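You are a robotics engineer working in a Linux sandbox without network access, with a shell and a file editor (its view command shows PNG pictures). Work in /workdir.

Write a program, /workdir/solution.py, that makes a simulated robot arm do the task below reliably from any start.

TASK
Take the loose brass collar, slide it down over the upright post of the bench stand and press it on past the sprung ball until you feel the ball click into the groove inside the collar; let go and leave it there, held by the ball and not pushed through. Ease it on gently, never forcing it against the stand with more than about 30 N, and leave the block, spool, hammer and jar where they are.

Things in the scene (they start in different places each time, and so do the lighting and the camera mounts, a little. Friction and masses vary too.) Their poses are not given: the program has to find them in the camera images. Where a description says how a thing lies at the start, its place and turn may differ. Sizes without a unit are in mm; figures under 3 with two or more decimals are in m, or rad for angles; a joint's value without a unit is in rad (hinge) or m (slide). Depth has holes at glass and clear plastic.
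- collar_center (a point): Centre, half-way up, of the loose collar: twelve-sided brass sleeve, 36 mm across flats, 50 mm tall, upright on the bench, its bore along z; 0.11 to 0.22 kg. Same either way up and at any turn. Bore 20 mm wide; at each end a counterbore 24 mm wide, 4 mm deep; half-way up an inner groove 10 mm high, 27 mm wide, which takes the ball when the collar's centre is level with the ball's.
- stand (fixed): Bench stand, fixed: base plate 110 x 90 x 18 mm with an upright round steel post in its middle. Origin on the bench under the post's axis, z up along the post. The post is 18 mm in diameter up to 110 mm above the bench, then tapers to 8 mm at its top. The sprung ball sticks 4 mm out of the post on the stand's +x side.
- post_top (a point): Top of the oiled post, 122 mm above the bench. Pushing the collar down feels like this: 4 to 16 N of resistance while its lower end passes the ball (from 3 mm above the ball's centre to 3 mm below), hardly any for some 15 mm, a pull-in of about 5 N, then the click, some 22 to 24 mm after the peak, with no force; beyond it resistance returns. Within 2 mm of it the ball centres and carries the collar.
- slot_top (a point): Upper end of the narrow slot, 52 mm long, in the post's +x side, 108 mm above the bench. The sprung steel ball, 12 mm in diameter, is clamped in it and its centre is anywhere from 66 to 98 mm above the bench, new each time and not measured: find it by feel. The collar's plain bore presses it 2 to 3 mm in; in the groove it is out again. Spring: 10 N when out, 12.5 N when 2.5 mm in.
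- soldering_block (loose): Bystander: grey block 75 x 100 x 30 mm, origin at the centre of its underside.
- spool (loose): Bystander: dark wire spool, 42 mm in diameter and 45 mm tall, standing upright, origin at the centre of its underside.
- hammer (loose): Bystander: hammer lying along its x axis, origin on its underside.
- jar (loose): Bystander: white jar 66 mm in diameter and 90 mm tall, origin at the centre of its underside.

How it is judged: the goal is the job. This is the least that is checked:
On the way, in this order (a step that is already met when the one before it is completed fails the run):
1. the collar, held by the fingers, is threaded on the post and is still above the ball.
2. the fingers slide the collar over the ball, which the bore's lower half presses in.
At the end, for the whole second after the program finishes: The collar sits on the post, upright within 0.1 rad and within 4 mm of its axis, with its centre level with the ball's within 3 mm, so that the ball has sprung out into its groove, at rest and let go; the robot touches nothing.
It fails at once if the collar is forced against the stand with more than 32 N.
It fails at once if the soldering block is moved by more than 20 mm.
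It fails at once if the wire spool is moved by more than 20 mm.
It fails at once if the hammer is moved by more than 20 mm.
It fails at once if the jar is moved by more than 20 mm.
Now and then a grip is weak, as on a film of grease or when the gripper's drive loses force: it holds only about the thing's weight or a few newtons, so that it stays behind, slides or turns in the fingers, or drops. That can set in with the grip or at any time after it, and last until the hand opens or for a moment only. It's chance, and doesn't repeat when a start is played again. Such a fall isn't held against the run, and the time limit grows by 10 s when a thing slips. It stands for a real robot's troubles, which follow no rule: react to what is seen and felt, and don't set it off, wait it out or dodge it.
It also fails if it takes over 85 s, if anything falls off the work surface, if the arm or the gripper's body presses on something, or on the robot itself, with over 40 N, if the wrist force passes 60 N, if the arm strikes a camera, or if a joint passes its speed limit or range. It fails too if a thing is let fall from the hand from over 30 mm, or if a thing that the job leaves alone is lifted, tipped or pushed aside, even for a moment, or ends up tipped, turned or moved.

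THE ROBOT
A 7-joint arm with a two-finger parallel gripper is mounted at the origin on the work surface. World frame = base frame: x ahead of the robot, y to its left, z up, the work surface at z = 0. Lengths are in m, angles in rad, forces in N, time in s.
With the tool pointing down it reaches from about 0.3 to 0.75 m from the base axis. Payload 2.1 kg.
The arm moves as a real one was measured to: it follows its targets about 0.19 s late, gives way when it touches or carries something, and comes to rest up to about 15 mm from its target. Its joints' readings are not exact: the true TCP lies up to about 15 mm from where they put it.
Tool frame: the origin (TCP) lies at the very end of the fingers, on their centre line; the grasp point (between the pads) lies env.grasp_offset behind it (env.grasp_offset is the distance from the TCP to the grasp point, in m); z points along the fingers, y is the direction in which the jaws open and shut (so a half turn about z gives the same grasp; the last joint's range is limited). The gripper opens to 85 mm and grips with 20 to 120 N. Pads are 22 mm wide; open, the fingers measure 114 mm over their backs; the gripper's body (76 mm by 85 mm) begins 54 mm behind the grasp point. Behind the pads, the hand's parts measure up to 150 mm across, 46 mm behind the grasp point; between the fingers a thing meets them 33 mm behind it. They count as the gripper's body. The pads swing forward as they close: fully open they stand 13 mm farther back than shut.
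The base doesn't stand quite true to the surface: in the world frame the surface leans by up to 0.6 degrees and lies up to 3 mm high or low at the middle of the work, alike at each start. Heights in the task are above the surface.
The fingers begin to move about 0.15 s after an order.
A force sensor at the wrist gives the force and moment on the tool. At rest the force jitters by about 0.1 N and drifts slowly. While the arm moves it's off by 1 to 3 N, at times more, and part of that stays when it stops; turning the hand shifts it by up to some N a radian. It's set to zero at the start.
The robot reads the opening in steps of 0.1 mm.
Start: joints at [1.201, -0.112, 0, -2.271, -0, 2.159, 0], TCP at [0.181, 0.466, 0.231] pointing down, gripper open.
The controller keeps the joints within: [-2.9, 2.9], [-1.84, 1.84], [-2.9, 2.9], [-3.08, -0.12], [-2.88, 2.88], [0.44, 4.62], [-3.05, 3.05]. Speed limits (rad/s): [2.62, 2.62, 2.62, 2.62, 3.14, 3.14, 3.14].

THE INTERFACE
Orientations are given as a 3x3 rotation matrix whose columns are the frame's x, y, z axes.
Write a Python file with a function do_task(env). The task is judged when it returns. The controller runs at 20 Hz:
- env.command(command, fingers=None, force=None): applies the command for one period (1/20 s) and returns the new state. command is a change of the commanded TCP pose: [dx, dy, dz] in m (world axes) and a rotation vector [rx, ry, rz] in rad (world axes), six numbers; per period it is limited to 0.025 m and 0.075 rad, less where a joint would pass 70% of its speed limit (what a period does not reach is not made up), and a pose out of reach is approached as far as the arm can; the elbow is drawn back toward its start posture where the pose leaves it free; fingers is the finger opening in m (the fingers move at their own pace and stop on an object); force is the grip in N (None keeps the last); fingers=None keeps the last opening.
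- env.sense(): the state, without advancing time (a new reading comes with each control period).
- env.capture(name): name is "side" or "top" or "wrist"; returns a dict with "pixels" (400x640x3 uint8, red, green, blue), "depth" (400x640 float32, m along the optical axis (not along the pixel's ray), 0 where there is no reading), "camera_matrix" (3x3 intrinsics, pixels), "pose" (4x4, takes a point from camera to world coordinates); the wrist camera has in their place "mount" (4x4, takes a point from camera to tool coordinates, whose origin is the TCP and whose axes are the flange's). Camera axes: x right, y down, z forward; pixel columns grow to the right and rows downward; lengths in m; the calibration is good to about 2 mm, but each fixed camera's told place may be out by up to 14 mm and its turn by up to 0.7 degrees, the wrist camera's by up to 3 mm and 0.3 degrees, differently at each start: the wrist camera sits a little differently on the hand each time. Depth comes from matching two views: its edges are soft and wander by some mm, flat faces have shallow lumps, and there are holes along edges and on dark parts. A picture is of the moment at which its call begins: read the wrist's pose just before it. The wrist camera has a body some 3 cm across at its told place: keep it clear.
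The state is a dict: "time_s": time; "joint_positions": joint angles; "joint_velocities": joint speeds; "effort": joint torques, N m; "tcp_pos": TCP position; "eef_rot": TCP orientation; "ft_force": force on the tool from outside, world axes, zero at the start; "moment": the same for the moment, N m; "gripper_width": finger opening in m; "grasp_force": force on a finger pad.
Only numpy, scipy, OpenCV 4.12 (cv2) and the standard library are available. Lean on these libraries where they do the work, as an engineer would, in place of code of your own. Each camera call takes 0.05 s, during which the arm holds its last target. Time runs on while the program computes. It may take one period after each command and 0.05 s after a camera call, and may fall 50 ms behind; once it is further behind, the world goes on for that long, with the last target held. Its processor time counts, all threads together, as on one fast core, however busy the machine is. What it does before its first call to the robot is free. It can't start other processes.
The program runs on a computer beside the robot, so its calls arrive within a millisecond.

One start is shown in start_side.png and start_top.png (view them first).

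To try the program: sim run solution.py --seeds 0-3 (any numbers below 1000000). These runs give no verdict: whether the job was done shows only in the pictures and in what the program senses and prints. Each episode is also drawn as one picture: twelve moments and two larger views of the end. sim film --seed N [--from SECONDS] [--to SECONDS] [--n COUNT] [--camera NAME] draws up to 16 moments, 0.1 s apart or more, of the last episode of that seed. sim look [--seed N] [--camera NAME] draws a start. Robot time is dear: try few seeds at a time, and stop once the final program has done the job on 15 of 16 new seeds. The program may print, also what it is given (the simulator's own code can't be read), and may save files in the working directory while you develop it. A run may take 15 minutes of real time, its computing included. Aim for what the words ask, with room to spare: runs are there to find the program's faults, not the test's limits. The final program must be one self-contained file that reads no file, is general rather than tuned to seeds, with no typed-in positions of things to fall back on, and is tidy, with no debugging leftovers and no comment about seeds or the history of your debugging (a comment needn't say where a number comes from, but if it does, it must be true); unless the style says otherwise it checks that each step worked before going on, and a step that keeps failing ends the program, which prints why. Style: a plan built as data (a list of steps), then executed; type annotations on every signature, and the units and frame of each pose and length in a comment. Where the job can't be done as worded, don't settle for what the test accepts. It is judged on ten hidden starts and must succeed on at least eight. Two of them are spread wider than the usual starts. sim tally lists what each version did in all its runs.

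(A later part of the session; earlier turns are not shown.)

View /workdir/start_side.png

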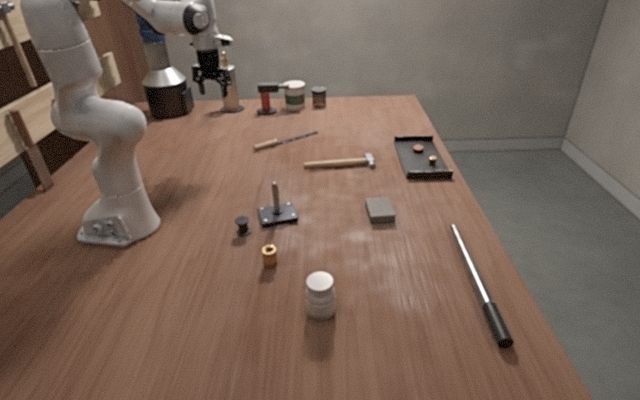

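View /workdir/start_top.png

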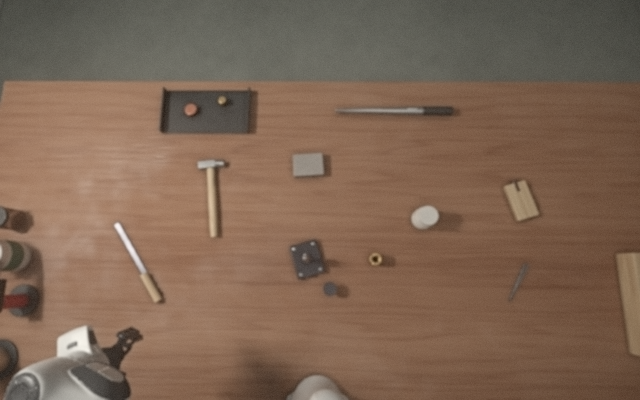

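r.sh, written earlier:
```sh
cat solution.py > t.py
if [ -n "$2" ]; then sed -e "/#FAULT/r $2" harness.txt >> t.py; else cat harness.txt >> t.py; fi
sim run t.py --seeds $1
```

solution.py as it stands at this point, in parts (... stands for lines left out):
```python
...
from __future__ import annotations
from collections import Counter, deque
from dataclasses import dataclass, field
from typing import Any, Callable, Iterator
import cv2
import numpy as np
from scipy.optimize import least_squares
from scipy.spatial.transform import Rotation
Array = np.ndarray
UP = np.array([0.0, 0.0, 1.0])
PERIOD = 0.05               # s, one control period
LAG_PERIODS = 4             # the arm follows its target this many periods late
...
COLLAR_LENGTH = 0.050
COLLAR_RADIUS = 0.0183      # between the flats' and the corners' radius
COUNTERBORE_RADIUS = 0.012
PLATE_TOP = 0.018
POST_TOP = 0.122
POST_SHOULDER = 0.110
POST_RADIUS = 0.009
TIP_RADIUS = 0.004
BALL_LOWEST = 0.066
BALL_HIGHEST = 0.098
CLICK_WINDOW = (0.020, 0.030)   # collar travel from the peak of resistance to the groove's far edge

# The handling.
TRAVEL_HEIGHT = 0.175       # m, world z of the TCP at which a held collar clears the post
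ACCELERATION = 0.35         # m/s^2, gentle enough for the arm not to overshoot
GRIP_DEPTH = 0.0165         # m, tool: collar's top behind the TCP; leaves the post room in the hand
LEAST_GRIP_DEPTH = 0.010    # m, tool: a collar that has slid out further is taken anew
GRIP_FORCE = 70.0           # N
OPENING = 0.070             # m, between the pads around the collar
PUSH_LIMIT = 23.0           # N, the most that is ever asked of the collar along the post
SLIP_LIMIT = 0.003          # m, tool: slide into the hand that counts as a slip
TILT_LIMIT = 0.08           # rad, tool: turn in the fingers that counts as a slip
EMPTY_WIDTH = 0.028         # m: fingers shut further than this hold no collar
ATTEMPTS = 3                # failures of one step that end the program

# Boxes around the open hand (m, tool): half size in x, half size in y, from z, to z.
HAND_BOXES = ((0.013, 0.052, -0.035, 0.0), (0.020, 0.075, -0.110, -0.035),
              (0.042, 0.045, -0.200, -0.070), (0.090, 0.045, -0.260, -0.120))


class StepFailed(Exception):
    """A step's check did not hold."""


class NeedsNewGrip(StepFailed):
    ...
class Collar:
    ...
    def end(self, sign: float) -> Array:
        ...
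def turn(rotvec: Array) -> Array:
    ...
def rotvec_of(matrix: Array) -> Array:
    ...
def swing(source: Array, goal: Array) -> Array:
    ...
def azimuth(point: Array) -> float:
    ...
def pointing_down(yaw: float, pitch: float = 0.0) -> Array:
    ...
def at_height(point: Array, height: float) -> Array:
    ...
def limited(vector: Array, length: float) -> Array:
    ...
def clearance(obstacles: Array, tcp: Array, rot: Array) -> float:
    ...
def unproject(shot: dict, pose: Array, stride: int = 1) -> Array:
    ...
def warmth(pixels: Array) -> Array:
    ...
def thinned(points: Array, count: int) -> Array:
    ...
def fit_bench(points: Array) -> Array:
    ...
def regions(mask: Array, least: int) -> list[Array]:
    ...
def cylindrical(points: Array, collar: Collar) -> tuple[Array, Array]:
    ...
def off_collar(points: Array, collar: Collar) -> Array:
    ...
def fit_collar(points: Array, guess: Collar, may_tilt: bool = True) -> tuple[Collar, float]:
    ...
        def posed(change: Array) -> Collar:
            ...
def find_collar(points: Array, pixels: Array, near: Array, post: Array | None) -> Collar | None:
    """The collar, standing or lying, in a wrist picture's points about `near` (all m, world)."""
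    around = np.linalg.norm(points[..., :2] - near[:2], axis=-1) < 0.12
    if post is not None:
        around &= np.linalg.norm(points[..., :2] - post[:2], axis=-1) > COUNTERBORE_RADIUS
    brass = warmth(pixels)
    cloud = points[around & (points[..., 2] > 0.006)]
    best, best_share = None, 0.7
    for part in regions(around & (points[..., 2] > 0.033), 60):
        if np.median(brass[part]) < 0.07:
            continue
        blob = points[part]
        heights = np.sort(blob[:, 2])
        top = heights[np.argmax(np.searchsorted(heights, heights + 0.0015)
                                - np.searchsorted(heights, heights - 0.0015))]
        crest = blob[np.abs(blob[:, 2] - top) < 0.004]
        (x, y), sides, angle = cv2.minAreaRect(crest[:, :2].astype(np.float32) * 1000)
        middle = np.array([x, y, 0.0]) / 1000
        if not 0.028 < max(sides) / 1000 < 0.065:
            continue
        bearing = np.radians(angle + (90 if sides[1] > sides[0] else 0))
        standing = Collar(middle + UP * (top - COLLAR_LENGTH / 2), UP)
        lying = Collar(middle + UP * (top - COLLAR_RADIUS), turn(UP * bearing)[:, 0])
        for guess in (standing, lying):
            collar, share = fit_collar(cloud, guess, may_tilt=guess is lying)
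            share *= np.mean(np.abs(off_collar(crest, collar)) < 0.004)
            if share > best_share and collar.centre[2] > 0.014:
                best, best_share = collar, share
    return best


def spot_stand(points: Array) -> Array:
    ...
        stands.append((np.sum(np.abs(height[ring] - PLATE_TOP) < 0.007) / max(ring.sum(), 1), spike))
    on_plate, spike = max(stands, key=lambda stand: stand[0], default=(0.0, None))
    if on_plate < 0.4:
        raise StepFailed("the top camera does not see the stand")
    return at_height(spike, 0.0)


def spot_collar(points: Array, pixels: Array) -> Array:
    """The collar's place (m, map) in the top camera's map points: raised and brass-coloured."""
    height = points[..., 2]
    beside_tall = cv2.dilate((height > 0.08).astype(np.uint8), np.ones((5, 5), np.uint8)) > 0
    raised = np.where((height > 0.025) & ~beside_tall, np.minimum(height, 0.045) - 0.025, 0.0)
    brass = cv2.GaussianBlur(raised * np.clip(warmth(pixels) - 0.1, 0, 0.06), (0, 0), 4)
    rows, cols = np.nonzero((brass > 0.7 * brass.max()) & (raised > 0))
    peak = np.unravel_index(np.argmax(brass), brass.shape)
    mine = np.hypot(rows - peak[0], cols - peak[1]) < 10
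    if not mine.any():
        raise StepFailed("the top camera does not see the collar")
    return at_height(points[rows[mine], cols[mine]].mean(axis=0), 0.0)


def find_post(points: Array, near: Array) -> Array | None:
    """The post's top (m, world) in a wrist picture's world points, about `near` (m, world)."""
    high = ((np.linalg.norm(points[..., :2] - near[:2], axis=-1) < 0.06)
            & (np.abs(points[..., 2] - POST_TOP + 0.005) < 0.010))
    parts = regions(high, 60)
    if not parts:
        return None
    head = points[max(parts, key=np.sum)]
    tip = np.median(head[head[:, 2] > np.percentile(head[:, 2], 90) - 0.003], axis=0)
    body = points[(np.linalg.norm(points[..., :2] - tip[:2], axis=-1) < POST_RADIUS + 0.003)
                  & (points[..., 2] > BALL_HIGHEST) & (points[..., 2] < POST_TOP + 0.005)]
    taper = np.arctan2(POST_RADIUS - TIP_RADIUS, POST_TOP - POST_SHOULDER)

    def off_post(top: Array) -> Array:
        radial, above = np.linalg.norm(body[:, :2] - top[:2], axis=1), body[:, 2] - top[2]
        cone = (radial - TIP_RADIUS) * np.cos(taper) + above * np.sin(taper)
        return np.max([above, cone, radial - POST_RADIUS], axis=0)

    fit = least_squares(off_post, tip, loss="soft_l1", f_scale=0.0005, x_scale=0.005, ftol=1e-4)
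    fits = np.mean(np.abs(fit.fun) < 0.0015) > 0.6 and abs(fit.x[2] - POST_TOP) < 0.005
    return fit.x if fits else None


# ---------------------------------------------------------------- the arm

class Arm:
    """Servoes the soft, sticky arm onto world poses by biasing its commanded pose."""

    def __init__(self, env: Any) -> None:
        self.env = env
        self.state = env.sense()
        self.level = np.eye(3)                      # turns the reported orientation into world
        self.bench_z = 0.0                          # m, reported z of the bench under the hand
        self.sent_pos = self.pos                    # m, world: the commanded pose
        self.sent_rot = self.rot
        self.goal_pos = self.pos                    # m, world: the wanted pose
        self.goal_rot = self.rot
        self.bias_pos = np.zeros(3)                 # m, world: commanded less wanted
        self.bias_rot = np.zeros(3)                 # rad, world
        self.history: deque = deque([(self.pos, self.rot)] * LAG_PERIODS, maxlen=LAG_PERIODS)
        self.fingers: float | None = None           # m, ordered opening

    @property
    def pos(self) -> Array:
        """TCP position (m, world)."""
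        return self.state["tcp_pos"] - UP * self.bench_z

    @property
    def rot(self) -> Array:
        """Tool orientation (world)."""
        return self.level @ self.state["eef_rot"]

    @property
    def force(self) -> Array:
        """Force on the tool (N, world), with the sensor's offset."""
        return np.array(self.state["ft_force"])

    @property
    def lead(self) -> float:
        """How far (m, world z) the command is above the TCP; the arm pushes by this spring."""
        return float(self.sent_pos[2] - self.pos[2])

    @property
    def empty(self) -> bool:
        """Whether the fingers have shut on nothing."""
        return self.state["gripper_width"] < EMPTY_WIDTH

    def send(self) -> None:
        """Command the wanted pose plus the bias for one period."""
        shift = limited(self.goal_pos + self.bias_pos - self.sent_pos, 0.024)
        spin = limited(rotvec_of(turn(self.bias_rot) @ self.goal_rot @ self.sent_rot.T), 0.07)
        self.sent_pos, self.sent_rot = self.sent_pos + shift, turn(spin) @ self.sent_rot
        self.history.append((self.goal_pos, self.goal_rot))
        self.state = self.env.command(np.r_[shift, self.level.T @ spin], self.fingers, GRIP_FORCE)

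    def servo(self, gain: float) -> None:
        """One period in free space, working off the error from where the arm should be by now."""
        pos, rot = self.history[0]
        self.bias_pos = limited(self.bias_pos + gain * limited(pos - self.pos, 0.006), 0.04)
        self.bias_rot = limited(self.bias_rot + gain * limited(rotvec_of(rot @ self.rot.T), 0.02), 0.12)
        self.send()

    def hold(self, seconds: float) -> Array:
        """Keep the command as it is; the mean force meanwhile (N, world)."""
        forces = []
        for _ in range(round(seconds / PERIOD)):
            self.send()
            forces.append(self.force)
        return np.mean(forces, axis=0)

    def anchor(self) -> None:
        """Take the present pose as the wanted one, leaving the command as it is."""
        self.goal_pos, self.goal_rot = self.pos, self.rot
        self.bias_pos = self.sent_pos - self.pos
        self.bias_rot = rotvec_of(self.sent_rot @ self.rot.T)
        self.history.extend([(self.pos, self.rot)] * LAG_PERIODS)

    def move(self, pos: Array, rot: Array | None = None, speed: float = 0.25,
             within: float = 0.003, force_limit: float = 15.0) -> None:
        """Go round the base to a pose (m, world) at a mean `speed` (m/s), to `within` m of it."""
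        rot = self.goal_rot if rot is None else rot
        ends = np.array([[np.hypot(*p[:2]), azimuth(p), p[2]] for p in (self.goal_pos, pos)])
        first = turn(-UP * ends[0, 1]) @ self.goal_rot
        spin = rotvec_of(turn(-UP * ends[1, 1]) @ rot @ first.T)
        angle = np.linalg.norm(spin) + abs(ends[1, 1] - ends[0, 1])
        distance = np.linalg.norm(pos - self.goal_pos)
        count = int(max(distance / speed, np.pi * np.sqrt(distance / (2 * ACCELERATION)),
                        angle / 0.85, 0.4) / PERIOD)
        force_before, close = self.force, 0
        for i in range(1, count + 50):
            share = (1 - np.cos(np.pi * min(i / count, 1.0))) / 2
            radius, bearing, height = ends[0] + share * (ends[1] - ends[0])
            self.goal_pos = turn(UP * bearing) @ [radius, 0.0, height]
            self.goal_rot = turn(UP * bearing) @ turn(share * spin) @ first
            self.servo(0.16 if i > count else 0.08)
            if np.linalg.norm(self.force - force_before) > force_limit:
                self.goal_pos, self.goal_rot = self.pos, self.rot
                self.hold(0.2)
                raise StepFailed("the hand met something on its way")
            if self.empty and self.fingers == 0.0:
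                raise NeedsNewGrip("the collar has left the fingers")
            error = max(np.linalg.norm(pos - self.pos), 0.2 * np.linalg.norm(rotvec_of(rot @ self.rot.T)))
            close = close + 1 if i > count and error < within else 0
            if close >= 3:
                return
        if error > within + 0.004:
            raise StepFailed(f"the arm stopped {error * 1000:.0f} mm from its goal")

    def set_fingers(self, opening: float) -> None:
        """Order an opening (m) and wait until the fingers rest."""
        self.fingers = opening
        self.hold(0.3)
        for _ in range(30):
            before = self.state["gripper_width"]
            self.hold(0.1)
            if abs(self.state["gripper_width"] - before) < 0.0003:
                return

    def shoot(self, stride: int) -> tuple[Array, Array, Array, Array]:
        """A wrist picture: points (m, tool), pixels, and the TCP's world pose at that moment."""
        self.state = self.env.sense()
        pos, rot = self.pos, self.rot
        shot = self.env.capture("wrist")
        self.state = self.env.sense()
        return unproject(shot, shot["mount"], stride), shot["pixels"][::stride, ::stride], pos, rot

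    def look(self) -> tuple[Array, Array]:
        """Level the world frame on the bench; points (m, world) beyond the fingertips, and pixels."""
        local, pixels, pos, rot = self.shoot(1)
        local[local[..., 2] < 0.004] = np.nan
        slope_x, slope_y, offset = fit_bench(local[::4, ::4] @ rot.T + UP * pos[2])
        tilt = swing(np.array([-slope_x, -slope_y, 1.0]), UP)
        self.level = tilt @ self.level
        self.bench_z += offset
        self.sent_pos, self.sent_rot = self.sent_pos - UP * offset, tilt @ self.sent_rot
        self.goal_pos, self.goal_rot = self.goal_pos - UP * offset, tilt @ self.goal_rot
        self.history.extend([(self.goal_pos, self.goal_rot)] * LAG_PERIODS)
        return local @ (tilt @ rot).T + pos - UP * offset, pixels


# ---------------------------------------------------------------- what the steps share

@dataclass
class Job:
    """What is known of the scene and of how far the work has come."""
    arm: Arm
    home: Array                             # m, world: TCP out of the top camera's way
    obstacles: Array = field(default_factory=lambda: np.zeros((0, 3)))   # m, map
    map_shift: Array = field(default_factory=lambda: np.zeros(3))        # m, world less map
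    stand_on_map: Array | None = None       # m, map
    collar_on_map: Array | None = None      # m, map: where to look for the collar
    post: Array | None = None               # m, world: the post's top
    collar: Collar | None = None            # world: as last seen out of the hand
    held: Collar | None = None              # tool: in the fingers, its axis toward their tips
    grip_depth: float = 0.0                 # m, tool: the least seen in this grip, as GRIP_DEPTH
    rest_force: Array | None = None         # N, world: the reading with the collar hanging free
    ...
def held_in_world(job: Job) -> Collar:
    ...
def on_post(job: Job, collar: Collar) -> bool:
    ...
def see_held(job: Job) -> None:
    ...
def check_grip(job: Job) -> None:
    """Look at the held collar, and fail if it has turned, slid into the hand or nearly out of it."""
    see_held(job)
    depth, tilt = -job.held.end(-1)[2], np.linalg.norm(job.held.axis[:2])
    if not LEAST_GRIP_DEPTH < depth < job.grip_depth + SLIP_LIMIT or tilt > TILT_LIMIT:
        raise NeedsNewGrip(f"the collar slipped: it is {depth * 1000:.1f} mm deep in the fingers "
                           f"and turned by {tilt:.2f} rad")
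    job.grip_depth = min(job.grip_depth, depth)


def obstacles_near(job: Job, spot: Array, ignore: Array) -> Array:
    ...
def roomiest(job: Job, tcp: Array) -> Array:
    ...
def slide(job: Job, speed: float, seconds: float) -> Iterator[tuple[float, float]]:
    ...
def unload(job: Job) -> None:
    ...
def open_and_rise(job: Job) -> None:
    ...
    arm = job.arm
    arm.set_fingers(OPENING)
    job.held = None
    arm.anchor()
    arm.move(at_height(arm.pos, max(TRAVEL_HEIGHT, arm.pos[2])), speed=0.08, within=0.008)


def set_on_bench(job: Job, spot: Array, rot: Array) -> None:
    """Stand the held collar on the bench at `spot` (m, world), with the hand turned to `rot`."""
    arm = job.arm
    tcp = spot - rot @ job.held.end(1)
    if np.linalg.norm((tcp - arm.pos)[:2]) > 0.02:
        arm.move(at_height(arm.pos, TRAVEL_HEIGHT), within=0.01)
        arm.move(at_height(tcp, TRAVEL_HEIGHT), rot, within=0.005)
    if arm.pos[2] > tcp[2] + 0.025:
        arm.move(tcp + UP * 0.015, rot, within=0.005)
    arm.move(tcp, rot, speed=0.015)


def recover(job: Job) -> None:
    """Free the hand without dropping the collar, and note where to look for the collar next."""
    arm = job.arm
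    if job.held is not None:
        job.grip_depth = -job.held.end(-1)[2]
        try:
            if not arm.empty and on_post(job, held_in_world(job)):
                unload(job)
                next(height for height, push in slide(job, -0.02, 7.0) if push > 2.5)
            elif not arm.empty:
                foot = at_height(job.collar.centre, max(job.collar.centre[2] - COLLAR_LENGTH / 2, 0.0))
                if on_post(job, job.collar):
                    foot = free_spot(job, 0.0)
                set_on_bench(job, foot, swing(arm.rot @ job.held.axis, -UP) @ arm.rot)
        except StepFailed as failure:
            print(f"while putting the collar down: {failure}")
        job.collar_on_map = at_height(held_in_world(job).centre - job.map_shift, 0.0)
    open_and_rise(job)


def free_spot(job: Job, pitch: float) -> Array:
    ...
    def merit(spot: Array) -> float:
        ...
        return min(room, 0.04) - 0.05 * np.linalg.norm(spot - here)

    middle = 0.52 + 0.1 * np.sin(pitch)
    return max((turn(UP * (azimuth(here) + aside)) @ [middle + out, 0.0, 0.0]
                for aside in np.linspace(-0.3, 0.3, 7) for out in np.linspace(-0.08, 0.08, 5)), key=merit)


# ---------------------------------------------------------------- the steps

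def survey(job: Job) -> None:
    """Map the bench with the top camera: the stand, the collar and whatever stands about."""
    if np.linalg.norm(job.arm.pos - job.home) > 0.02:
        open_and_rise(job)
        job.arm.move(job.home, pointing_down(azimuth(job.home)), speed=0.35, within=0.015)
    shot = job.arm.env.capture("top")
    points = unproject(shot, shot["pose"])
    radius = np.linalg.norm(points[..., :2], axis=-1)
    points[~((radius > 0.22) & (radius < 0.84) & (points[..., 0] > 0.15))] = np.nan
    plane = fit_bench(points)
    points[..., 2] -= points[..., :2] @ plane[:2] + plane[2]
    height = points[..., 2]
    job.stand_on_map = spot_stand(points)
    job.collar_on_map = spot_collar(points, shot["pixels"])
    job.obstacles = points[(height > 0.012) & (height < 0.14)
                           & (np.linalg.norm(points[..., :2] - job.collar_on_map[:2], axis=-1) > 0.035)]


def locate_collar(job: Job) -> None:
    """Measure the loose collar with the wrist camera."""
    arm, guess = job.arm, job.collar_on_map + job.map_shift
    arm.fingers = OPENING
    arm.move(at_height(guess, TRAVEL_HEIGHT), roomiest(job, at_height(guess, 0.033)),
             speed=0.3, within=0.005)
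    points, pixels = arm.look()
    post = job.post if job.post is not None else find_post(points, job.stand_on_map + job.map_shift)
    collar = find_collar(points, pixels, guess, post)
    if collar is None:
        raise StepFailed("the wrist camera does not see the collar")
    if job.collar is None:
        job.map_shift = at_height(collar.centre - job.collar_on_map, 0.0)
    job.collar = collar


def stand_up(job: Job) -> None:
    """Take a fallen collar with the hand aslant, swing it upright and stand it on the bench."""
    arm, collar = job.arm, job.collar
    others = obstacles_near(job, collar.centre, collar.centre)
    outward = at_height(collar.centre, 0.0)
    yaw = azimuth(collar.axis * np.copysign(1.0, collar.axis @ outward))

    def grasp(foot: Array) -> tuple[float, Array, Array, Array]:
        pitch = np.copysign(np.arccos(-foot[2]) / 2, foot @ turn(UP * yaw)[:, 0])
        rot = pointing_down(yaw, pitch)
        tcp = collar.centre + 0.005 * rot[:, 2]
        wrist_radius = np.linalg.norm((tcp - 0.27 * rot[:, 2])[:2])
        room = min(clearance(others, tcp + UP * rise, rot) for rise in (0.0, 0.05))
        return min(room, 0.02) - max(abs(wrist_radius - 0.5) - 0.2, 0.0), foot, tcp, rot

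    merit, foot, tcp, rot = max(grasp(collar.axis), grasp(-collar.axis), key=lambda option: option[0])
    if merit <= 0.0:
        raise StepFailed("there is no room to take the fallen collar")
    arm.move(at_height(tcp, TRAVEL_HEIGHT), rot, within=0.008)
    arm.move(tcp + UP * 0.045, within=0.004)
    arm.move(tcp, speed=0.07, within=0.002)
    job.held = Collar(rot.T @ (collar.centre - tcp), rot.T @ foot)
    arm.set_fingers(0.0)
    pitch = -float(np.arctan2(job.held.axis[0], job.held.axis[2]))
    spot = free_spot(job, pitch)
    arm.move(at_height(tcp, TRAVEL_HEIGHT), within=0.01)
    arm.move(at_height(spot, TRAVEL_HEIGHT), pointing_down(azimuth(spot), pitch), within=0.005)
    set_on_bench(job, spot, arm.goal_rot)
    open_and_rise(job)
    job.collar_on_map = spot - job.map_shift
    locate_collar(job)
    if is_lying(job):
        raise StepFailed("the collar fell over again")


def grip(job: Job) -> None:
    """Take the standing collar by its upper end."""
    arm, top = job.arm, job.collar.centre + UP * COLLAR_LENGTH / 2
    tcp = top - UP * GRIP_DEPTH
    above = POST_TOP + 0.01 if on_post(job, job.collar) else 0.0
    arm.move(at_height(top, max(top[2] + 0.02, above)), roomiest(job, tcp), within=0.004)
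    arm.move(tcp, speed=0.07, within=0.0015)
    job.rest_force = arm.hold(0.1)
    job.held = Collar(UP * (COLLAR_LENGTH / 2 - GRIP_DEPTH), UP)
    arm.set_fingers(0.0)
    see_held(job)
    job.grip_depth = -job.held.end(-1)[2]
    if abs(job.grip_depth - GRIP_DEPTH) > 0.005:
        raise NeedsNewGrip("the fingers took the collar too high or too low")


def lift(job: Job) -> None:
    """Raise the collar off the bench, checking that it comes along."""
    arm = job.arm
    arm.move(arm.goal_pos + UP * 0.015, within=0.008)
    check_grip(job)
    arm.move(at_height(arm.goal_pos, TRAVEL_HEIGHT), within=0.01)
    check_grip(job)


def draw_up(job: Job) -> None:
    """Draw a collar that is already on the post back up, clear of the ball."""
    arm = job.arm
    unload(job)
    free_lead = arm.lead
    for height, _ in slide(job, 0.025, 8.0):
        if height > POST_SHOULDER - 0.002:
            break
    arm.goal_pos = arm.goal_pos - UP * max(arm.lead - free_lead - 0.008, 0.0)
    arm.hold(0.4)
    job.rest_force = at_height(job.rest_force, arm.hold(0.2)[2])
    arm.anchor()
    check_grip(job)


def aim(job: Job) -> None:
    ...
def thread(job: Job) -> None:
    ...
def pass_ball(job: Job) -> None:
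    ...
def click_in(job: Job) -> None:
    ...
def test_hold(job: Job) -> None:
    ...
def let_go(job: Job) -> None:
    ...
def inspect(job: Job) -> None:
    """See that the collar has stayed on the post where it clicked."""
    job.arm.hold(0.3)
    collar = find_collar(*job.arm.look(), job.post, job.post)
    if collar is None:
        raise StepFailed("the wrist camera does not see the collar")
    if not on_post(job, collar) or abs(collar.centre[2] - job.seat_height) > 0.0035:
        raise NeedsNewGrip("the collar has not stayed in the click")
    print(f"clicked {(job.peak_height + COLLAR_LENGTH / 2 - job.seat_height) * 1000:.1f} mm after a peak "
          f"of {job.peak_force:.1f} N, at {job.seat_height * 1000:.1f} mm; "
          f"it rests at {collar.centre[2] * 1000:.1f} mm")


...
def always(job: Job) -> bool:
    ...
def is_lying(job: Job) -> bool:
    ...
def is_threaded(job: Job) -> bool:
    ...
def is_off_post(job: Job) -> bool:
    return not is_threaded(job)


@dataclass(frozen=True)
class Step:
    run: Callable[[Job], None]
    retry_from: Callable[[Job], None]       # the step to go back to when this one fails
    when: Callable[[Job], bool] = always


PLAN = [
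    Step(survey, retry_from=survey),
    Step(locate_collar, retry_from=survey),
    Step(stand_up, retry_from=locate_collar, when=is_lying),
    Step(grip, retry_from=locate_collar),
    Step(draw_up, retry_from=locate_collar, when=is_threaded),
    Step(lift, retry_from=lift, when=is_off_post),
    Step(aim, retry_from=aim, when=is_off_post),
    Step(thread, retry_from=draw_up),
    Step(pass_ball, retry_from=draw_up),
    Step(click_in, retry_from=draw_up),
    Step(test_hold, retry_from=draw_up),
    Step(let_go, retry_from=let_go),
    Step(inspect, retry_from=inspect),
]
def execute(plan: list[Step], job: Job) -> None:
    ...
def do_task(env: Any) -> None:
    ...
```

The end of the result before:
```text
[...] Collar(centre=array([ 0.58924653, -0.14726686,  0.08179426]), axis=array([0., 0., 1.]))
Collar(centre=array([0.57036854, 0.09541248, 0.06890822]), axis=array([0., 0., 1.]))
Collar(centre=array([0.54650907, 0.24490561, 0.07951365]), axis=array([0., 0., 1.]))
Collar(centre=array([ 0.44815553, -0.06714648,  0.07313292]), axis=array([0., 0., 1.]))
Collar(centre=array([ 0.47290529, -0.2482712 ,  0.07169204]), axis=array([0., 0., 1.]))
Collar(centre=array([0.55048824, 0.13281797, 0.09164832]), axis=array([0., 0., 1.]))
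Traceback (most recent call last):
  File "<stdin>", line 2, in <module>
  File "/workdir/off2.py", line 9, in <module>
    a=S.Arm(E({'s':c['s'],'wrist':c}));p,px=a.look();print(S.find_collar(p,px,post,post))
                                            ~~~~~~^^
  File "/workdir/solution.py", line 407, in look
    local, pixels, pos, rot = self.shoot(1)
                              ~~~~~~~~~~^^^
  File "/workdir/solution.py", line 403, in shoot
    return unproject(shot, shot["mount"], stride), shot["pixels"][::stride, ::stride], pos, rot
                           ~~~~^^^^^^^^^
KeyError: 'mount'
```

```bash
cd /workdir; python3 - <<'E'
s=open('solution.py').read()
def rep(a,b):
    global s
    assert s.count(a)==1,a
    s=s.replace(a,b)
def between(a,b,new):
    global s
    i=s.index(a);j=s.index(b,i);s=s[:i]+new+s[j:]
rep("may_tilt=guess is lying)","may_tilt=guess is lying or top > 0.08)")
rep("limited(pos - self.pos, 0.006), 0.04)","limited(pos - self.pos, 0.006), 0.06)")
rep("self.rot.T), 0.02), 0.12)","self.rot.T), 0.02), 0.4)")
rep('''    depth, tilt = -job.held.end(-1)[2], np.linalg.norm(job.held.axis[:2])
''','''    depth, tilt = -job.held.end(-1)[2], np.linalg.norm(job.held.axis - job.grip_axis)
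''')
rep('''    rest_force: Array''','''    grip_axis: Array | None = None          # tool: the collar's axis when it was taken
    rest_force: Array''')
rep('''        job.grip_depth = -job.held.end(-1)[2]
        try:''','''        job.grip_depth, job.grip_axis = -job.held.end(-1)[2], job.held.axis
        try:''')
between("def set_on_bench(","# ---------------------------------------------------------------- the steps",'''def put_down(job: Job, centre: Array, rot: Array) -> None:
    """Bring the held collar's centre gently down to `centre` (m, world), the hand turned to `rot`."""
    arm = job.arm
    tcp = centre - rot @ job.held.centre
    if np.linalg.norm((tcp - arm.pos)[:2]) > 0.03:
        arm.move(at_height(arm.pos, TRAVEL_HEIGHT), within=0.01)
        arm.move(at_height(tcp, TRAVEL_HEIGHT), rot, within=0.008)
    if arm.pos[2] > tcp[2] + 0.02:
        arm.move(tcp + UP * 0.012, rot, within=0.005)
    arm.move(tcp, rot, speed=0.015)


def free_spot(job: Job) -> tuple[Array, float]:
    """A place on the bench (m, world) with room to swing the hand, and the hand's yaw there (rad)."""
    here = at_height(job.collar.centre, 0.0)
    others = thinned(job.obstacles, 500) + job.map_shift

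    def merit(option: tuple[Array, float]) -> float:
        spot, yaw = option
        room = min(clearance(others, spot + UP * 0.012, pointing_down(yaw, pitch))
                   for pitch in (-SWING, 0.0, SWING))
        room = min(room, np.linalg.norm((others - spot)[:, :2], axis=1).min(initial=1.0) - 0.05)
        return min(room, 0.03) - 0.04 * np.linalg.norm(spot - here)

    # The swing is mostly sideways: pitched far outward, the wrist would be singular.
    return max(((turn(UP * bearing) @ [radius, 0.0, 0.0], bearing + side)
                for bearing in np.linspace(-0.6, 0.6, 13) for radius in (0.44, 0.5, 0.56, 0.62)
                for side in (-1.25, 1.25)), key=merit)


def recover(job: Job) -> None:
    """Free the hand without dropping the collar, and note where to look for the collar next."""
    arm = job.arm
    if job.held is not None:
        job.grip_depth, job.grip_axis = -job.held.end(-1)[2], job.held.axis
        try:
            if not arm.empty and on_post(job, held_in_world(job)):
                unload(job)
                next(height for height, push in slide(job, -0.02, 7.0) if push > 2.5)
            elif not arm.empty:
                put_back(job)
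        except StepFailed as failure:
            print(f"while putting the collar down: {failure}")
        job.collar_on_map = at_height(held_in_world(job).centre - job.map_shift, 0.0)
    open_and_rise(job)


def put_back(job: Job) -> None:
    """Put a collar that is off the post down where it was taken, or else in a free place."""
    arm, centre = job.arm, job.collar.centre
    if on_post(job, job.collar):
        centre = free_spot(job)[0] + UP * COLLAR_LENGTH / 2
    axis = arm.rot @ job.held.axis
    rot = swing(axis, -UP) @ arm.rot if abs(job.held.axis[2]) > 0.9 else arm.goal_rot
    put_down(job, centre, rot)


''')
between("def stand_up(","def lift(",'''def fetch_fallen(job: Job) -> None:
    """Take a fallen collar by its sides or its ends, and lay it where there is room to right it."""
    arm, collar = job.arm, job.collar
    tcp = collar.centre - UP * 0.009
    others = obstacles_near(job, tcp, tcp)
    others = others[others[:, 2] > tcp[2] - 0.004]

    def facing_out(yaw: float) -> Array:
        return pointing_down(azimuth(tcp) + (yaw - azimuth(tcp) + np.pi / 2) % np.pi - np.pi / 2)

    by_sides, by_ends = (facing_out(azimuth(collar.axis) + extra) for extra in (0.0, np.pi / 2))
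    room_sides, room_ends = clearance(others, tcp, by_sides), clearance(others, tcp, by_ends)
    if max(room_sides, room_ends) == 0.0:
        raise StepFailed("there is no room for the fingers beside the fallen collar")
    rot = by_sides if room_sides >= min(room_ends, 0.008) else by_ends
    spot, yaw = free_spot(job)
    arm.move(tcp + UP * 0.05, rot, within=0.004)
    arm.move(tcp, speed=0.05, within=0.002)
    job.held = Collar(rot.T @ (collar.centre - tcp), rot.T @ collar.axis)
    arm.set_fingers(0.0)
    job.collar = Collar(spot + UP * COLLAR_RADIUS, pointing_down(yaw)[:, 0])
    if rot is by_ends:
        yaw -= np.copysign(np.pi / 2, yaw - azimuth(spot))
    arm.move(at_height(tcp, TRAVEL_HEIGHT), within=0.01)
    put_down(job, job.collar.centre, pointing_down(yaw))
    arm.set_fingers(OPENING)
    job.held = None
    job.collar_on_map = spot - job.map_shift


def right_fallen(job: Job) -> None:
    """Take the laid collar with the hand aslant, and swing the hand over so that the collar stands."""
    arm, centre = job.arm, job.collar.centre
    yaw = azimuth(job.collar.axis)
    before, after = pointing_down(yaw, -SWING), pointing_down(yaw, SWING)
    arm.move(centre + UP * 0.03, within=0.006)
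    arm.move(centre + UP * 0.03, before, within=0.004)
    job.held = Collar(-UP * 0.004, after.T @ -UP)
    arm.move(centre - before @ job.held.centre, speed=0.05, within=0.002)
    arm.set_fingers(0.0)
    arm.move(centre + UP * 0.03, within=0.008)
    arm.move(centre + UP * 0.03, after, within=0.004)
    put_down(job, at_height(centre, COLLAR_LENGTH / 2), after)
    open_and_rise(job)
    locate_collar(job)
    if is_lying(job):
        raise StepFailed("the collar fell over again")


def grip(job: Job) -> None:
    """Take the standing collar by its upper end, following its lean."""
    arm, collar = job.arm, job.collar
    upward = collar.axis * np.sign(collar.axis[2])
    tcp = collar.centre + upward * (COLLAR_LENGTH / 2 - GRIP_DEPTH)
    above = max(tcp[2] + 0.035, POST_TOP + 0.01 if on_post(job, collar) else 0.0)
    arm.move(at_height(tcp, above), swing(UP, upward) @ roomiest(job, tcp), within=0.004)
    arm.move(tcp, speed=0.05, within=0.0015)
    job.rest_force = arm.hold(0.1)
    job.held = Collar(UP * (COLLAR_LENGTH / 2 - GRIP_DEPTH), UP)
    arm.set_fingers(0.0)
    see_held(job)
    job.grip_depth, job.grip_axis = -job.held.end(-1)[2], job.held.axis
    if abs(job.grip_depth - GRIP_DEPTH) > 0.005:
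        raise NeedsNewGrip("the fingers took the collar too high or too low")


''')
rep('''    arm.move(arm.goal_pos + UP * 0.015, within=0.008)
    check_grip(job)
''','''    arm.move(arm.goal_pos + UP * 0.015, within=0.008)
    check_grip(job)
    if arm.state["grasp_force"] < GRIP_FORCE / 4:
        raise NeedsNewGrip("the fingers have lost their force")
''')
rep('''    unload(job)
    free_lead = arm.lead
''','''    unload(job)
    arm.goal_rot = swing(held_in_world(job).axis, -UP) @ arm.rot
    free_lead = arm.lead
''')
rep('''    Step(stand_up, retry_from=locate_collar, when=is_lying),
''','''    Step(fetch_fallen, retry_from=locate_collar, when=is_lying),
    Step(right_fallen, retry_from=locate_collar, when=is_lying),
''')
rep('''PUSH_LIMIT =''','''SWING = np.pi / 4           # rad, the hand's pitch to either side when it rights a fallen collar
PUSH_LIMIT =''')
open('solution.py','w').write(s)
h=open('harness.txt').read()
h=h.replace("_pk.dump((e.log,e.caps)","_pk.dump((e.log,[c for c in e.caps[:-3] if c['s']['gripper_width']>.06][-12:]+e.caps[-3:])")
open('harness.txt','w').write(h)
E
python3 - <<'E'
import sys;sys.path.insert(0,'/workdir')
import solution as S,numpy as np
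b,a=S.pointing_down(0,-S.SWING),S.pointing_down(0,S.SWING);print(b@a.T@-S.UP)
E
rm d/r_16088759613.pkl d/r_16175952797.pkl
bash r.sh 8 fA | tee oA.txt;  bash r.sh 11 fB | tee oB.txt; bash r.sh 12 fC | tee oC.txt
```

```text
[-1.00000000e+00  0.00000000e+00  1.99673462e-16]
seed 8: ran (77.38 s, 0.43 s of it while the program computed)
  peaks (forces smoothed over 0.04 s; joint_speed as a share of its limit): {'wrist_N': 9.43, 'joint_speed': 0.7}
  printed:
    11.9 s, aim: the collar has left the fingers
    14.4 s, locate_collar: the wrist camera does not see the collar
    clicked 24.9 mm after a peak of 10.7 N, at 72.7 mm; it rests at 72.9 mm
    done at 76.0 s
    LOG /workdir/d/r_16529819075.pkl
seed 8 drawn, picture: /workdir/pics/film_23_8.png
1 run
seed 11: ran (41.68 s, 0.42 s of it while the program computed)
  peaks (forces smoothed over 0.04 s; joint_speed as a share of its limit): {'wrist_N': 10.02, 'joint_speed': 0.36}
  printed:
    18.9 s, thread: the collar slipped: it is -12.5 mm deep in the fingers and turned by 0.11 rad
    while putting the collar down: the collar has left the fingers
    clicked 25.1 mm after a peak of 11.4 N, at 80.4 mm; it rests at 80.8 mm
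    done at 40.2 s
    LOG /workdir/d/r_16609026008.pkl
seed 11 drawn, picture: /workdir/pics/film_24_11.png
1 run
seed 12: ran (44.43 s, 0.23 s of it while the program computed)
  peaks (forces smoothed over 0.04 s; joint_speed as a share of its limit): {'wrist_N': 9.26, 'joint_speed': 0.35}
  printed:
    21.4 s, pass_ball: the collar slipped: it is 16.4 mm deep in the fingers and turned by 0.15 rad
    clicked 25.0 mm after a peak of 11.7 N, at 81.4 mm; it rests at 81.8 mm
    done at 43.0 s
    LOG /workdir/d/r_16684772121.pkl
seed 12 drawn, picture: /workdir/pics/film_25_12.png
1 run
```

```bash
cd /workdir; cat > tl.py <<'E'
import pickle,sys,numpy as np,itertools
np.set_printoptions(precision=2,suppress=True,linewidth=220)
log,caps=pickle.load(open(sys.argv[1],'rb'))
key=lambda s:'/'.join(x for x in s['names'][:s['names'].index('execute')][::-1] if x not in('send','servo','slide'))
for k,g in itertools.groupby(log,key):
    g=list(g);print('%.1f %.1f'%(g[0]['time_s'],g[-1]['time_s']-g[0]['time_s']),k,'F %.1f'%max(np.linalg.norm(s['ft_force']) for s in g),'qd %.2f'%max(np.abs(s['joint_velocities']).max() for s in g),g[-1]['joint_positions'],g[-1]['goal'])
E
python3 tl.py d/r_16529819075.pkl; sim film --seed 8 --from 22 --to 53 --n 16 --camera side
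```

```text
0.1 3.5 locate_collar/move F 3.3 qd 0.61 [-0.09  0.3  -0.41 -1.92  0.15  2.19 -0.94] [ 0.54 -0.27  0.17]
3.8 3.5 grip/move F 2.5 qd 0.39 [-0.36  0.49 -0.11 -2.01  0.06  2.53 -0.87] [ 0.54 -0.28  0.03]
7.3 0.0 grip/hold F 0.9 qd 0.03 [-0.36  0.5  -0.11 -2.01  0.05  2.53 -0.87] [ 0.54 -0.28  0.03]
7.4 0.5 grip/set_fingers/hold F 23.6 qd 0.08 [-0.38  0.5  -0.09 -2.    0.04  2.53 -0.86] [ 0.54 -0.28  0.03]
8.1 2.5 lift/move F 3.3 qd 0.35 [-0.41  0.24 -0.06 -1.96 -0.    2.22 -0.83] [ 0.54 -0.28  0.17]
10.6 1.2 aim/move F 2.5 qd 0.52 [-0.19  0.26  0.08 -1.94 -0.05  2.21 -0.48] [ 0.61 -0.03  0.17]
11.9 0.8 recover/open_and_rise/set_fingers/hold F 4.8 qd 0.53 [-0.11  0.28  0.09 -1.92 -0.06  2.21 -0.38] [ 0.61 -0.03  0.17]
12.7 0.5 recover/open_and_rise/move F 1.3 qd 0.03 [-0.1   0.28  0.08 -1.92 -0.06  2.21 -0.38] [ 0.61 -0.02  0.18]
13.3 1.1 locate_collar/move F 2.7 qd 0.70 [-0.09  0.28 -0.03 -1.92 -0.04  2.21  0.03] [ 0.61 -0.08  0.17]
14.5 0.3 survey/open_and_rise/set_fingers/hold F 1.9 qd 0.03 [-0.09  0.28 -0.03 -1.93 -0.03  2.21  0.04] [ 0.61 -0.08  0.18]
14.9 0.5 survey/open_and_rise/move F 1.6 qd 0.00 [-0.09  0.28 -0.03 -1.93 -0.03  2.21  0.04] [ 0.61 -0.08  0.18]
15.5 3.2 survey/move F 4.3 qd 0.44 [ 0.83 -0.12  0.39 -2.27  0.01  2.15 -0.  ] [0.18 0.47 0.23]
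18.8 3.5 locate_collar/move F 4.5 qd 0.45 [ 0.    0.03 -0.33 -2.27 -0.01  2.32  0.02] [ 0.5  -0.17  0.17]
22.5 4.2 fetch_fallen/move F 2.5 qd 0.37 [-0.25  0.37 -0.07 -2.32  0.03  2.72 -0.17] [ 0.5  -0.17  0.01]
26.8 0.6 fetch_fallen/set_fingers/hold F 26.8 qd 0.05 [-0.25  0.38 -0.07 -2.31  0.03  2.72 -0.16] [ 0.5  -0.17  0.01]
27.4 1.6 fetch_fallen/move F 3.5 qd 0.48 [-0.27  0.04 -0.05 -2.26 -0.01  2.32 -0.14] [ 0.5  -0.17  0.17]
29.0 4.9 fetch_fallen/put_down/move F 3.6 qd 1.31 [-0.28  0.32 -0.02 -2.41 -0.03  2.75 -1.22] [ 0.48 -0.15  0.01]
33.9 0.6 fetch_fallen/set_fingers/hold F 1.1 qd 0.02 [-0.28  0.32 -0.02 -2.41 -0.03  2.75 -1.22] [ 0.48 -0.15  0.01]
34.5 4.4 right_fallen/move F 2.3 qd 1.34 [ 0.17  0.61 -0.19 -1.99 -0.6   2.02 -0.53] [ 0.48 -0.15  0.02]
39.0 0.5 right_fallen/set_fingers/hold F 8.8 qd 0.04 [ 0.18  0.61 -0.2  -1.99 -0.59  2.02 -0.53] [ 0.48 -0.15  0.02]
39.6 4.1 right_fallen/move F 3.2 qd 2.18 [-0.68  0.32  0.09 -2.37  1.16  2.32 -2.53] [ 0.48 -0.15  0.05]
43.8 1.6 right_fallen/put_down/move F 3.2 qd 0.10 [-0.73  0.4   0.16 -2.35  1.2   2.36 -2.6 ] [ 0.48 -0.15  0.02]
45.4 0.6 right_fallen/open_and_rise/set_fingers/hold F 2.7 qd 0.03 [-0.75  0.4   0.18 -2.34  1.2   2.36 -2.6 ] [ 0.48 -0.15  0.02]
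46.0 2.0 right_fallen/open_and_rise/move F 3.0 qd 0.35 [-0.77  0.03  0.16 -2.4   1.01  2.16 -2.27] [ 0.48 -0.15  0.17]
48.1 3.0 right_fallen/locate_collar/move F 2.7 qd 2.21 [-0.54 -0.03  0.25 -2.34 -0.    2.31  0.01] [ 0.48 -0.15  0.17]
51.3 4.3 grip/move F 2.8 qd 0.37 [-0.35  0.27  0.06 -2.4  -0.07  2.69  0.06] [ 0.49 -0.15  0.03]
55.6 0.0 grip/hold F 1.2 qd 0.03 [-0.35  0.27  0.06 -2.4  -0.07  2.69  0.06] [ 0.49 -0.15  0.03]
55.7 0.5 grip/set_fingers/hold F 17.6 qd 0.06 [-0.34  0.27  0.05 -2.4  -0.06  2.69  0.06] [ 0.49 -0.15  0.03]
56.4 2.0 lift/move F 3.8 qd 0.42 [-0.33 -0.04  0.04 -2.34 -0.02  2.32  0.02] [ 0.49 -0.15  0.17]
58.5 5.4 aim/move F 3.3 qd 0.39 [ 0.35  0.19  0.1  -2.08 -0.06  2.3   0.04] [0.53 0.25 0.17]
64.0 0.1 aim/hold F 1.9 qd 0.03 [ 0.35  0.2   0.09 -2.07 -0.05  2.3   0.04] [0.53 0.25 0.17]
64.2 1.9 thread F 2.1 qd 0.05 [ 0.39  0.24  0.05 -2.09 -0.05  2.36  0.04] [0.53 0.25 0.14]
66.1 3.2 pass_ball F 9.5 qd 0.12 [ 0.42  0.29  0.03 -2.12 -0.05  2.46  0.04] [0.53 0.25 0.1 ]
69.4 2.2 click_in F 3.9 qd 0.08 [ 0.42  0.34  0.02 -2.1  -0.05  2.46  0.04] [0.53 0.25 0.08]
71.6 0.9 test_hold F 6.2 qd 0.04 [ 0.43  0.33  0.02 -2.11 -0.05  2.46  0.04] [0.53 0.25 0.1 ]
72.6 1.0 test_hold/<genexpr> F 5.9 qd 0.05 [ 0.43  0.33  0.01 -2.12 -0.04  2.49  0.04] [0.53 0.25 0.08]
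73.8 0.5 let_go/open_and_rise/set_fingers/hold F 1.0 qd 0.01 [ 0.43  0.33  0.01 -2.12 -0.04  2.49  0.04] [0.53 0.25 0.08]
74.4 1.2 let_go/open_and_rise/move F 2.4 qd 0.36 [ 0.43  0.17  0.01 -2.08 -0.04  2.29  0.04] [0.53 0.25 0.17]
75.7 0.2 inspect/hold F 0.9 qd 0.04 [ 0.43  0.17  0.01 -2.08 -0.04  2.28  0.04] [0.53 0.25 0.17]
picture: /workdir/pics/part_1_8.png
```

View /workdir/pics/part_1_8.png

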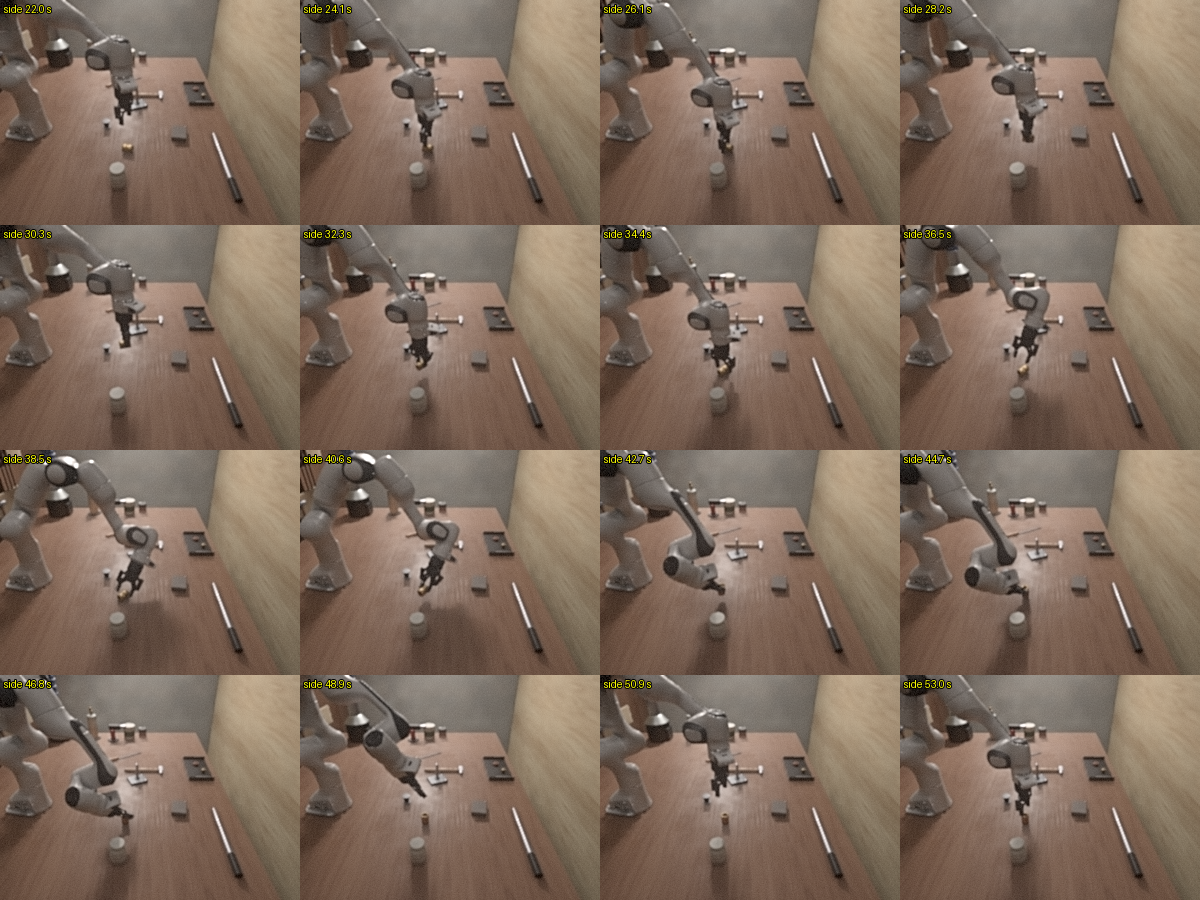

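```bash
cd /workdir; python3 - <<'E'
s=open('solution.py').read()
def rep(a,b,n=1):
    global s
    assert s.count(a)==n,(a,s.count(a))
    s=s.replace(a,b)
rep('''# Boxes around the open hand (m''','''# Boxes around the open hand and the wrist (m''')
rep("(0.090, 0.045, -0.260, -0.120))","(0.090, 0.045, -0.260, -0.120),\n              (0.130, 0.130, -0.360, -0.230))")
rep("TRAVEL_HEIGHT = 0.175 ","TRAVEL_HEIGHT = 0.180 ")
rep("angle = np.linalg.norm(spin) + abs(","angle = np.linalg.norm(spin * [1.5, 1.5, 1.0]) + abs(")
rep("(0.44, 0.5, 0.56, 0.62)","(0.48, 0.52, 0.56, 0.6)")
rep("(-1.25, 1.25)","(-1.4, 1.4)")
rep("arm.set_fingers(0.0)","arm.close()",3)
rep('''    def shoot(''','''    def close(self) -> None:
        """Shut the fingers on the collar, slowly enough not to knock it."""
        for opening in np.arange(self.state["gripper_width"], EMPTY_WIDTH, -0.003):
            self.fingers = float(opening)
            self.send()
        self.set_fingers(0.0)

    def shoot(''')
rep('''        open_and_rise(job)
        job.arm.move(job.home''','''        job.arm.move(job.home''')
rep('''def spot_collar(points: Array, pixels: Array) -> Array:
    """The collar's place (m, map) in the top camera's map points: raised and brass-coloured."""
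''','''def spot_collar(points: Array, pixels: Array, misses: list[Array]) -> Array:
    """The collar's place (m, map) in the top camera's map points: raised and brass-coloured.

    Places at which it has been looked for in vain (m, map) count for less.
    """
''')
rep('''    brass = cv2.GaussianBlur(raised * np.clip(warmth(pixels) - 0.1, 0, 0.06), (0, 0), 4)
''','''    for miss in misses:
        raised[np.linalg.norm(points[..., :2] - miss[:2], axis=-1) < 0.04] *= 0.3
    brass = cv2.GaussianBlur(raised * np.clip(warmth(pixels) - 0.1, 0.002, 0.06), (0, 0), 4)
''')
rep('''shot["pixels"])
    job.obstacles''','''shot["pixels"], job.misses)
    job.obstacles''')
rep('''    post: Array | None = None  ''','''    misses: list[Array] = field(default_factory=list)                    # m, map: it was not there
    post: Array | None = None  ''')
rep('''    if collar is None:
        raise StepFailed("the wrist camera does not see the collar")
    if job.collar is None:''','''    if collar is None:
        job.misses.append(job.collar_on_map)
        raise StepFailed("the wrist camera does not see the collar")
    if job.collar is None:''')
open('solution.py','w').write(s)
E
cat > off3.py <<'E'
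import pickle,glob,numpy as np,solution as S,cv2,sys
np.set_printoptions(precision=3,suppress=True,linewidth=220)
class E:
    def __init__(s,d): s.d=d
    def sense(s): return s.d["s"]
    def capture(s,n): return s.d[n]
for f in (sys.argv[1:] or sorted(glob.glob('d/r_*'))):
    log,caps=pickle.load(open(f,'rb'));print(f)
    for c in caps:
        if c['name']=='top':
            P=S.unproject(c,c['pose']);r=np.linalg.norm(P[...,:2],axis=-1);P[~((r>.22)&(r<.84)&(P[...,0]>.15))]=np.nan
            w=S.fit_bench(P);P[...,2]-=P[...,:2]@w[:2]+w[2];h=P[...,2]
            bt=cv2.dilate((h>.08).astype('u1'),np.ones((5,5),'u1'))>0
            b=cv2.GaussianBlur(np.where((h>.025)&~bt,np.minimum(h,.045)-.025,0)*np.clip(S.warmth(c['pixels'])-.1,.002,.06),(0,0),4)
            m=b.max();p=np.unravel_index(b.argmax(),b.shape);cv2.circle(b,(int(p[1]),int(p[0])),16,0,-1)
            st=sorted([round(np.mean(np.abs(h[np.abs(np.linalg.norm(P[...,:2]-np.median(P[k],axis=0)[:2],axis=-1)-.033)<.009]-.018)<.007),2) for k in S.regions((h>.06)&(h<.14),3)])
            print('  top second/first %.2f'%(b.max()/m),np.array(st[-3:]))
        elif c['s']['gripper_width']>.06:
            a=S.Arm(E({'s':c['s'],'wrist':c}));p,px=a.look();w=S.warmth(px);out=[];o=S.fit_collar
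            def fc(*a,**k):
                r=o(*a,**k);out.append(round(r[1],2));return r
            S.fit_collar=fc;k=S.find_collar(p,px,a.pos,log[-1]['post']);S.fit_collar=o
            print('  ',None if k is None else (k.centre,k.axis),out,[(round(float(np.percentile(p[m][:,2],80)),3),round(float(np.median(w[m])),2)) for m in S.regions((p[...,2]>.033)&(np.linalg.norm(p[...,:2]-a.pos[:2],axis=-1)<.2),150)])
E
python3 off3.py 2>&1 | sed 's/array//g' | grep -v -i warn
```

```text
d/r_15585456758.pkl
  top second/first 0.13 [0.01 0.1  0.98]
   (([0.418, 0.152, 0.025]), ([0., 0., 1.])) [0.96, 0.56] [(0.046, -0.01), (0.05, 0.15)]
   (([ 0.426, -0.138,  0.082]), ([ 0.001, -0.   ,  1.   ])) [0.97, 0.6] [(0.046, -0.01), (0.108, 0.14)]
d/r_15588032605.pkl
  top second/first 0.08 [0.11 0.25 0.94]
   (([0.564, 0.096, 0.025]), ([0., 0., 1.])) [0.96, 0.59] [(0.05, 0.15)]
   (([ 0.589, -0.147,  0.082]), ([ 0.002, -0.015,  1.   ])) [0.99, 0.59] [(0.09, 0.02), (0.108, 0.14)]
d/r_15589305736.pkl
  top second/first 0.16 [0.09 0.91]
   (([ 0.651, -0.091,  0.025]), ([0., 0., 1.])) [0.95, 0.61] [(0.113, 0.1), (0.05, 0.15), (0.158, 0.01)]
   (([0.57 , 0.095, 0.069]), ([0.008, 0.01 , 1.   ])) [0.97, 0.58] [(0.11, 0.14)]
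d/r_15907230828.pkl
  top second/first 0.08 [0.   0.11 0.93]
   (([ 0.591, -0.073,  0.025]), ([0., 0., 1.])) [0.97, 0.59] [(0.05, 0.15)]
   (([0.547, 0.245, 0.079]), ([0.001, 0.003, 1.   ])) [0.98, 0.65] [(0.106, 0.14)]
d/r_15907409311.pkl
  top second/first 0.10 [0.01 0.1  0.99]
   (([0.569, 0.122, 0.025]), ([0., 0., 1.])) [0.97, 0.58] [(0.05, 0.15)]
   (([ 0.448, -0.067,  0.073]), ([-0.007,  0.002,  1.   ])) [0.97, 0.61] [(0.045, -0.02), (0.108, 0.13)]
d/r_15909776066.pkl
  top second/first 0.14 [0.02 0.1  0.97]
   (([0.634, 0.052, 0.025]), ([0., 0., 1.])) [0.96, 0.58] [(0.05, 0.15)]
   (([ 0.473, -0.248,  0.072]), ([-0.002,  0.002,  1.   ])) [0.97, 0.64] [(0.109, 0.14), (0.09, 0.02)]
d/r_15927389443.pkl
  top second/first 0.28 [0.1  0.94]
   (([ 0.559, -0.165,  0.025]), ([0., 0., 1.])) [0.95, 0.57] [(0.05, 0.16)]
   (([ 0.559, -0.164,  0.025]), ([0., 0., 1.])) [0.98, 0.58] [(0.05, 0.16), (0.054, 0.04)]
   (([0.55 , 0.133, 0.092]), ([-0.004, -0.01 ,  1.   ])) [0.99, 0.53] [(0.117, 0.15)]
d/r_16053061768.pkl
  top second/first 0.12 [0.14 0.26 0.95]
   (([ 0.544, -0.276,  0.025]), ([0., 0., 1.])) [0.93, 0.57] [(0.091, 0.02), (0.05, 0.15)]
   None [] [(0.036, 0.15)]
  top second/first 0.12 [0.03 0.1  0.96]
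   (([ 0.517, -0.175,  0.018]), ([-0.998,  0.07 ,  0.004])) [0.61, 0.95] [(0.036, 0.16), (0.09, 0.02)]
  top second/first 0.15 [0.1  0.94]
d/r_16159266998.pkl
  top second/first 0.16 [0.09 0.34 0.93]
   (([ 0.496, -0.16 ,  0.025]), ([0., 0., 1.])) [0.97, 0.54] [(0.046, -0.01), (0.05, 0.16)]
   (([0.617, 0.124, 0.106]), ([-0.085,  0.081,  0.993])) [0.99, 0.59] [(0.13, 0.15)]
   (([0.616, 0.124, 0.106]), ([-0.102,  0.073,  0.992])) [0.97, 0.63] [(0.13, 0.14)]
   (([0.617, 0.123, 0.105]), ([-0.096,  0.067,  0.993])) [0.97, 0.59] [(0.13, 0.15)]
d/r_16259938223.pkl
  top second/first 0.16 [0.02 0.08 0.96]
   (([0.572, 0.256, 0.025]), ([0., 0., 1.])) [0.96, 0.55] [(0.05, 0.15)]
   (([ 0.436, -0.132,  0.106]), ([-0.129,  0.049,  0.99 ])) [0.97, 0.62] [(0.046, -0.01), (0.131, 0.15)]
   (([ 0.436, -0.132,  0.106]), ([-0.129,  0.047,  0.99 ])) [0.97, 0.66] [(0.046, -0.01), (0.131, 0.15)]
   (([ 0.436, -0.132,  0.106]), ([-0.125,  0.038,  0.991])) [0.97, 0.61] [(0.046, -0.01), (0.131, 0.15)]
d/r_16529819075.pkl
  top second/first 0.12 [0.14 0.26 0.95]
   (([ 0.544, -0.276,  0.025]), ([0., 0., 1.])) [0.93, 0.57] [(0.091, 0.02), (0.05, 0.15)]
   None [] [(0.036, 0.15)]
  top second/first 0.14 [0.   0.1  0.96]
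   (([ 0.499, -0.172,  0.018]), ([-0.986,  0.168,  0.005])) [0.6, 0.97] [(0.036, 0.16), (0.09, 0.02)]
   (([ 0.485, -0.147,  0.025]), ([0., 0., 1.])) [0.96, 0.57] [(0.046, -0.01), (0.05, 0.16), (0.089, 0.03)]
   (([0.533, 0.248, 0.073]), ([ 0.007, -0.013,  1.   ])) [0.97, 0.68] [(0.108, 0.14)]
d/r_16609026008.pkl
  top second/first 0.16 [0.09 0.34 0.93]
   (([ 0.496, -0.16 ,  0.025]), ([0., 0., 1.])) [0.96, 0.54] [(0.046, -0.01), (0.05, 0.16)]
   (([0.617, 0.123, 0.106]), ([-0.092,  0.085,  0.992])) [0.98, 0.61] [(0.13, 0.15)]
   (([0.618, 0.123, 0.081]), ([-0.004,  0.001,  1.   ])) [0.98, 0.62] [(0.107, 0.14)]
d/r_16684772121.pkl
  top second/first 0.16 [0.02 0.08 0.96]
   (([0.571, 0.256, 0.025]), ([0., 0., 1.])) [0.94, 0.6] [(0.05, 0.15)]
   (([ 0.437, -0.132,  0.106]), ([-0.121,  0.053,  0.991])) [0.97, 0.6] [(0.046, -0.02), (0.131, 0.15)]
   (([ 0.439, -0.133,  0.082]), ([-0.006,  0.009,  1.   ])) [0.98, 0.58] [(0.046, -0.01), (0.108, 0.14)]
```

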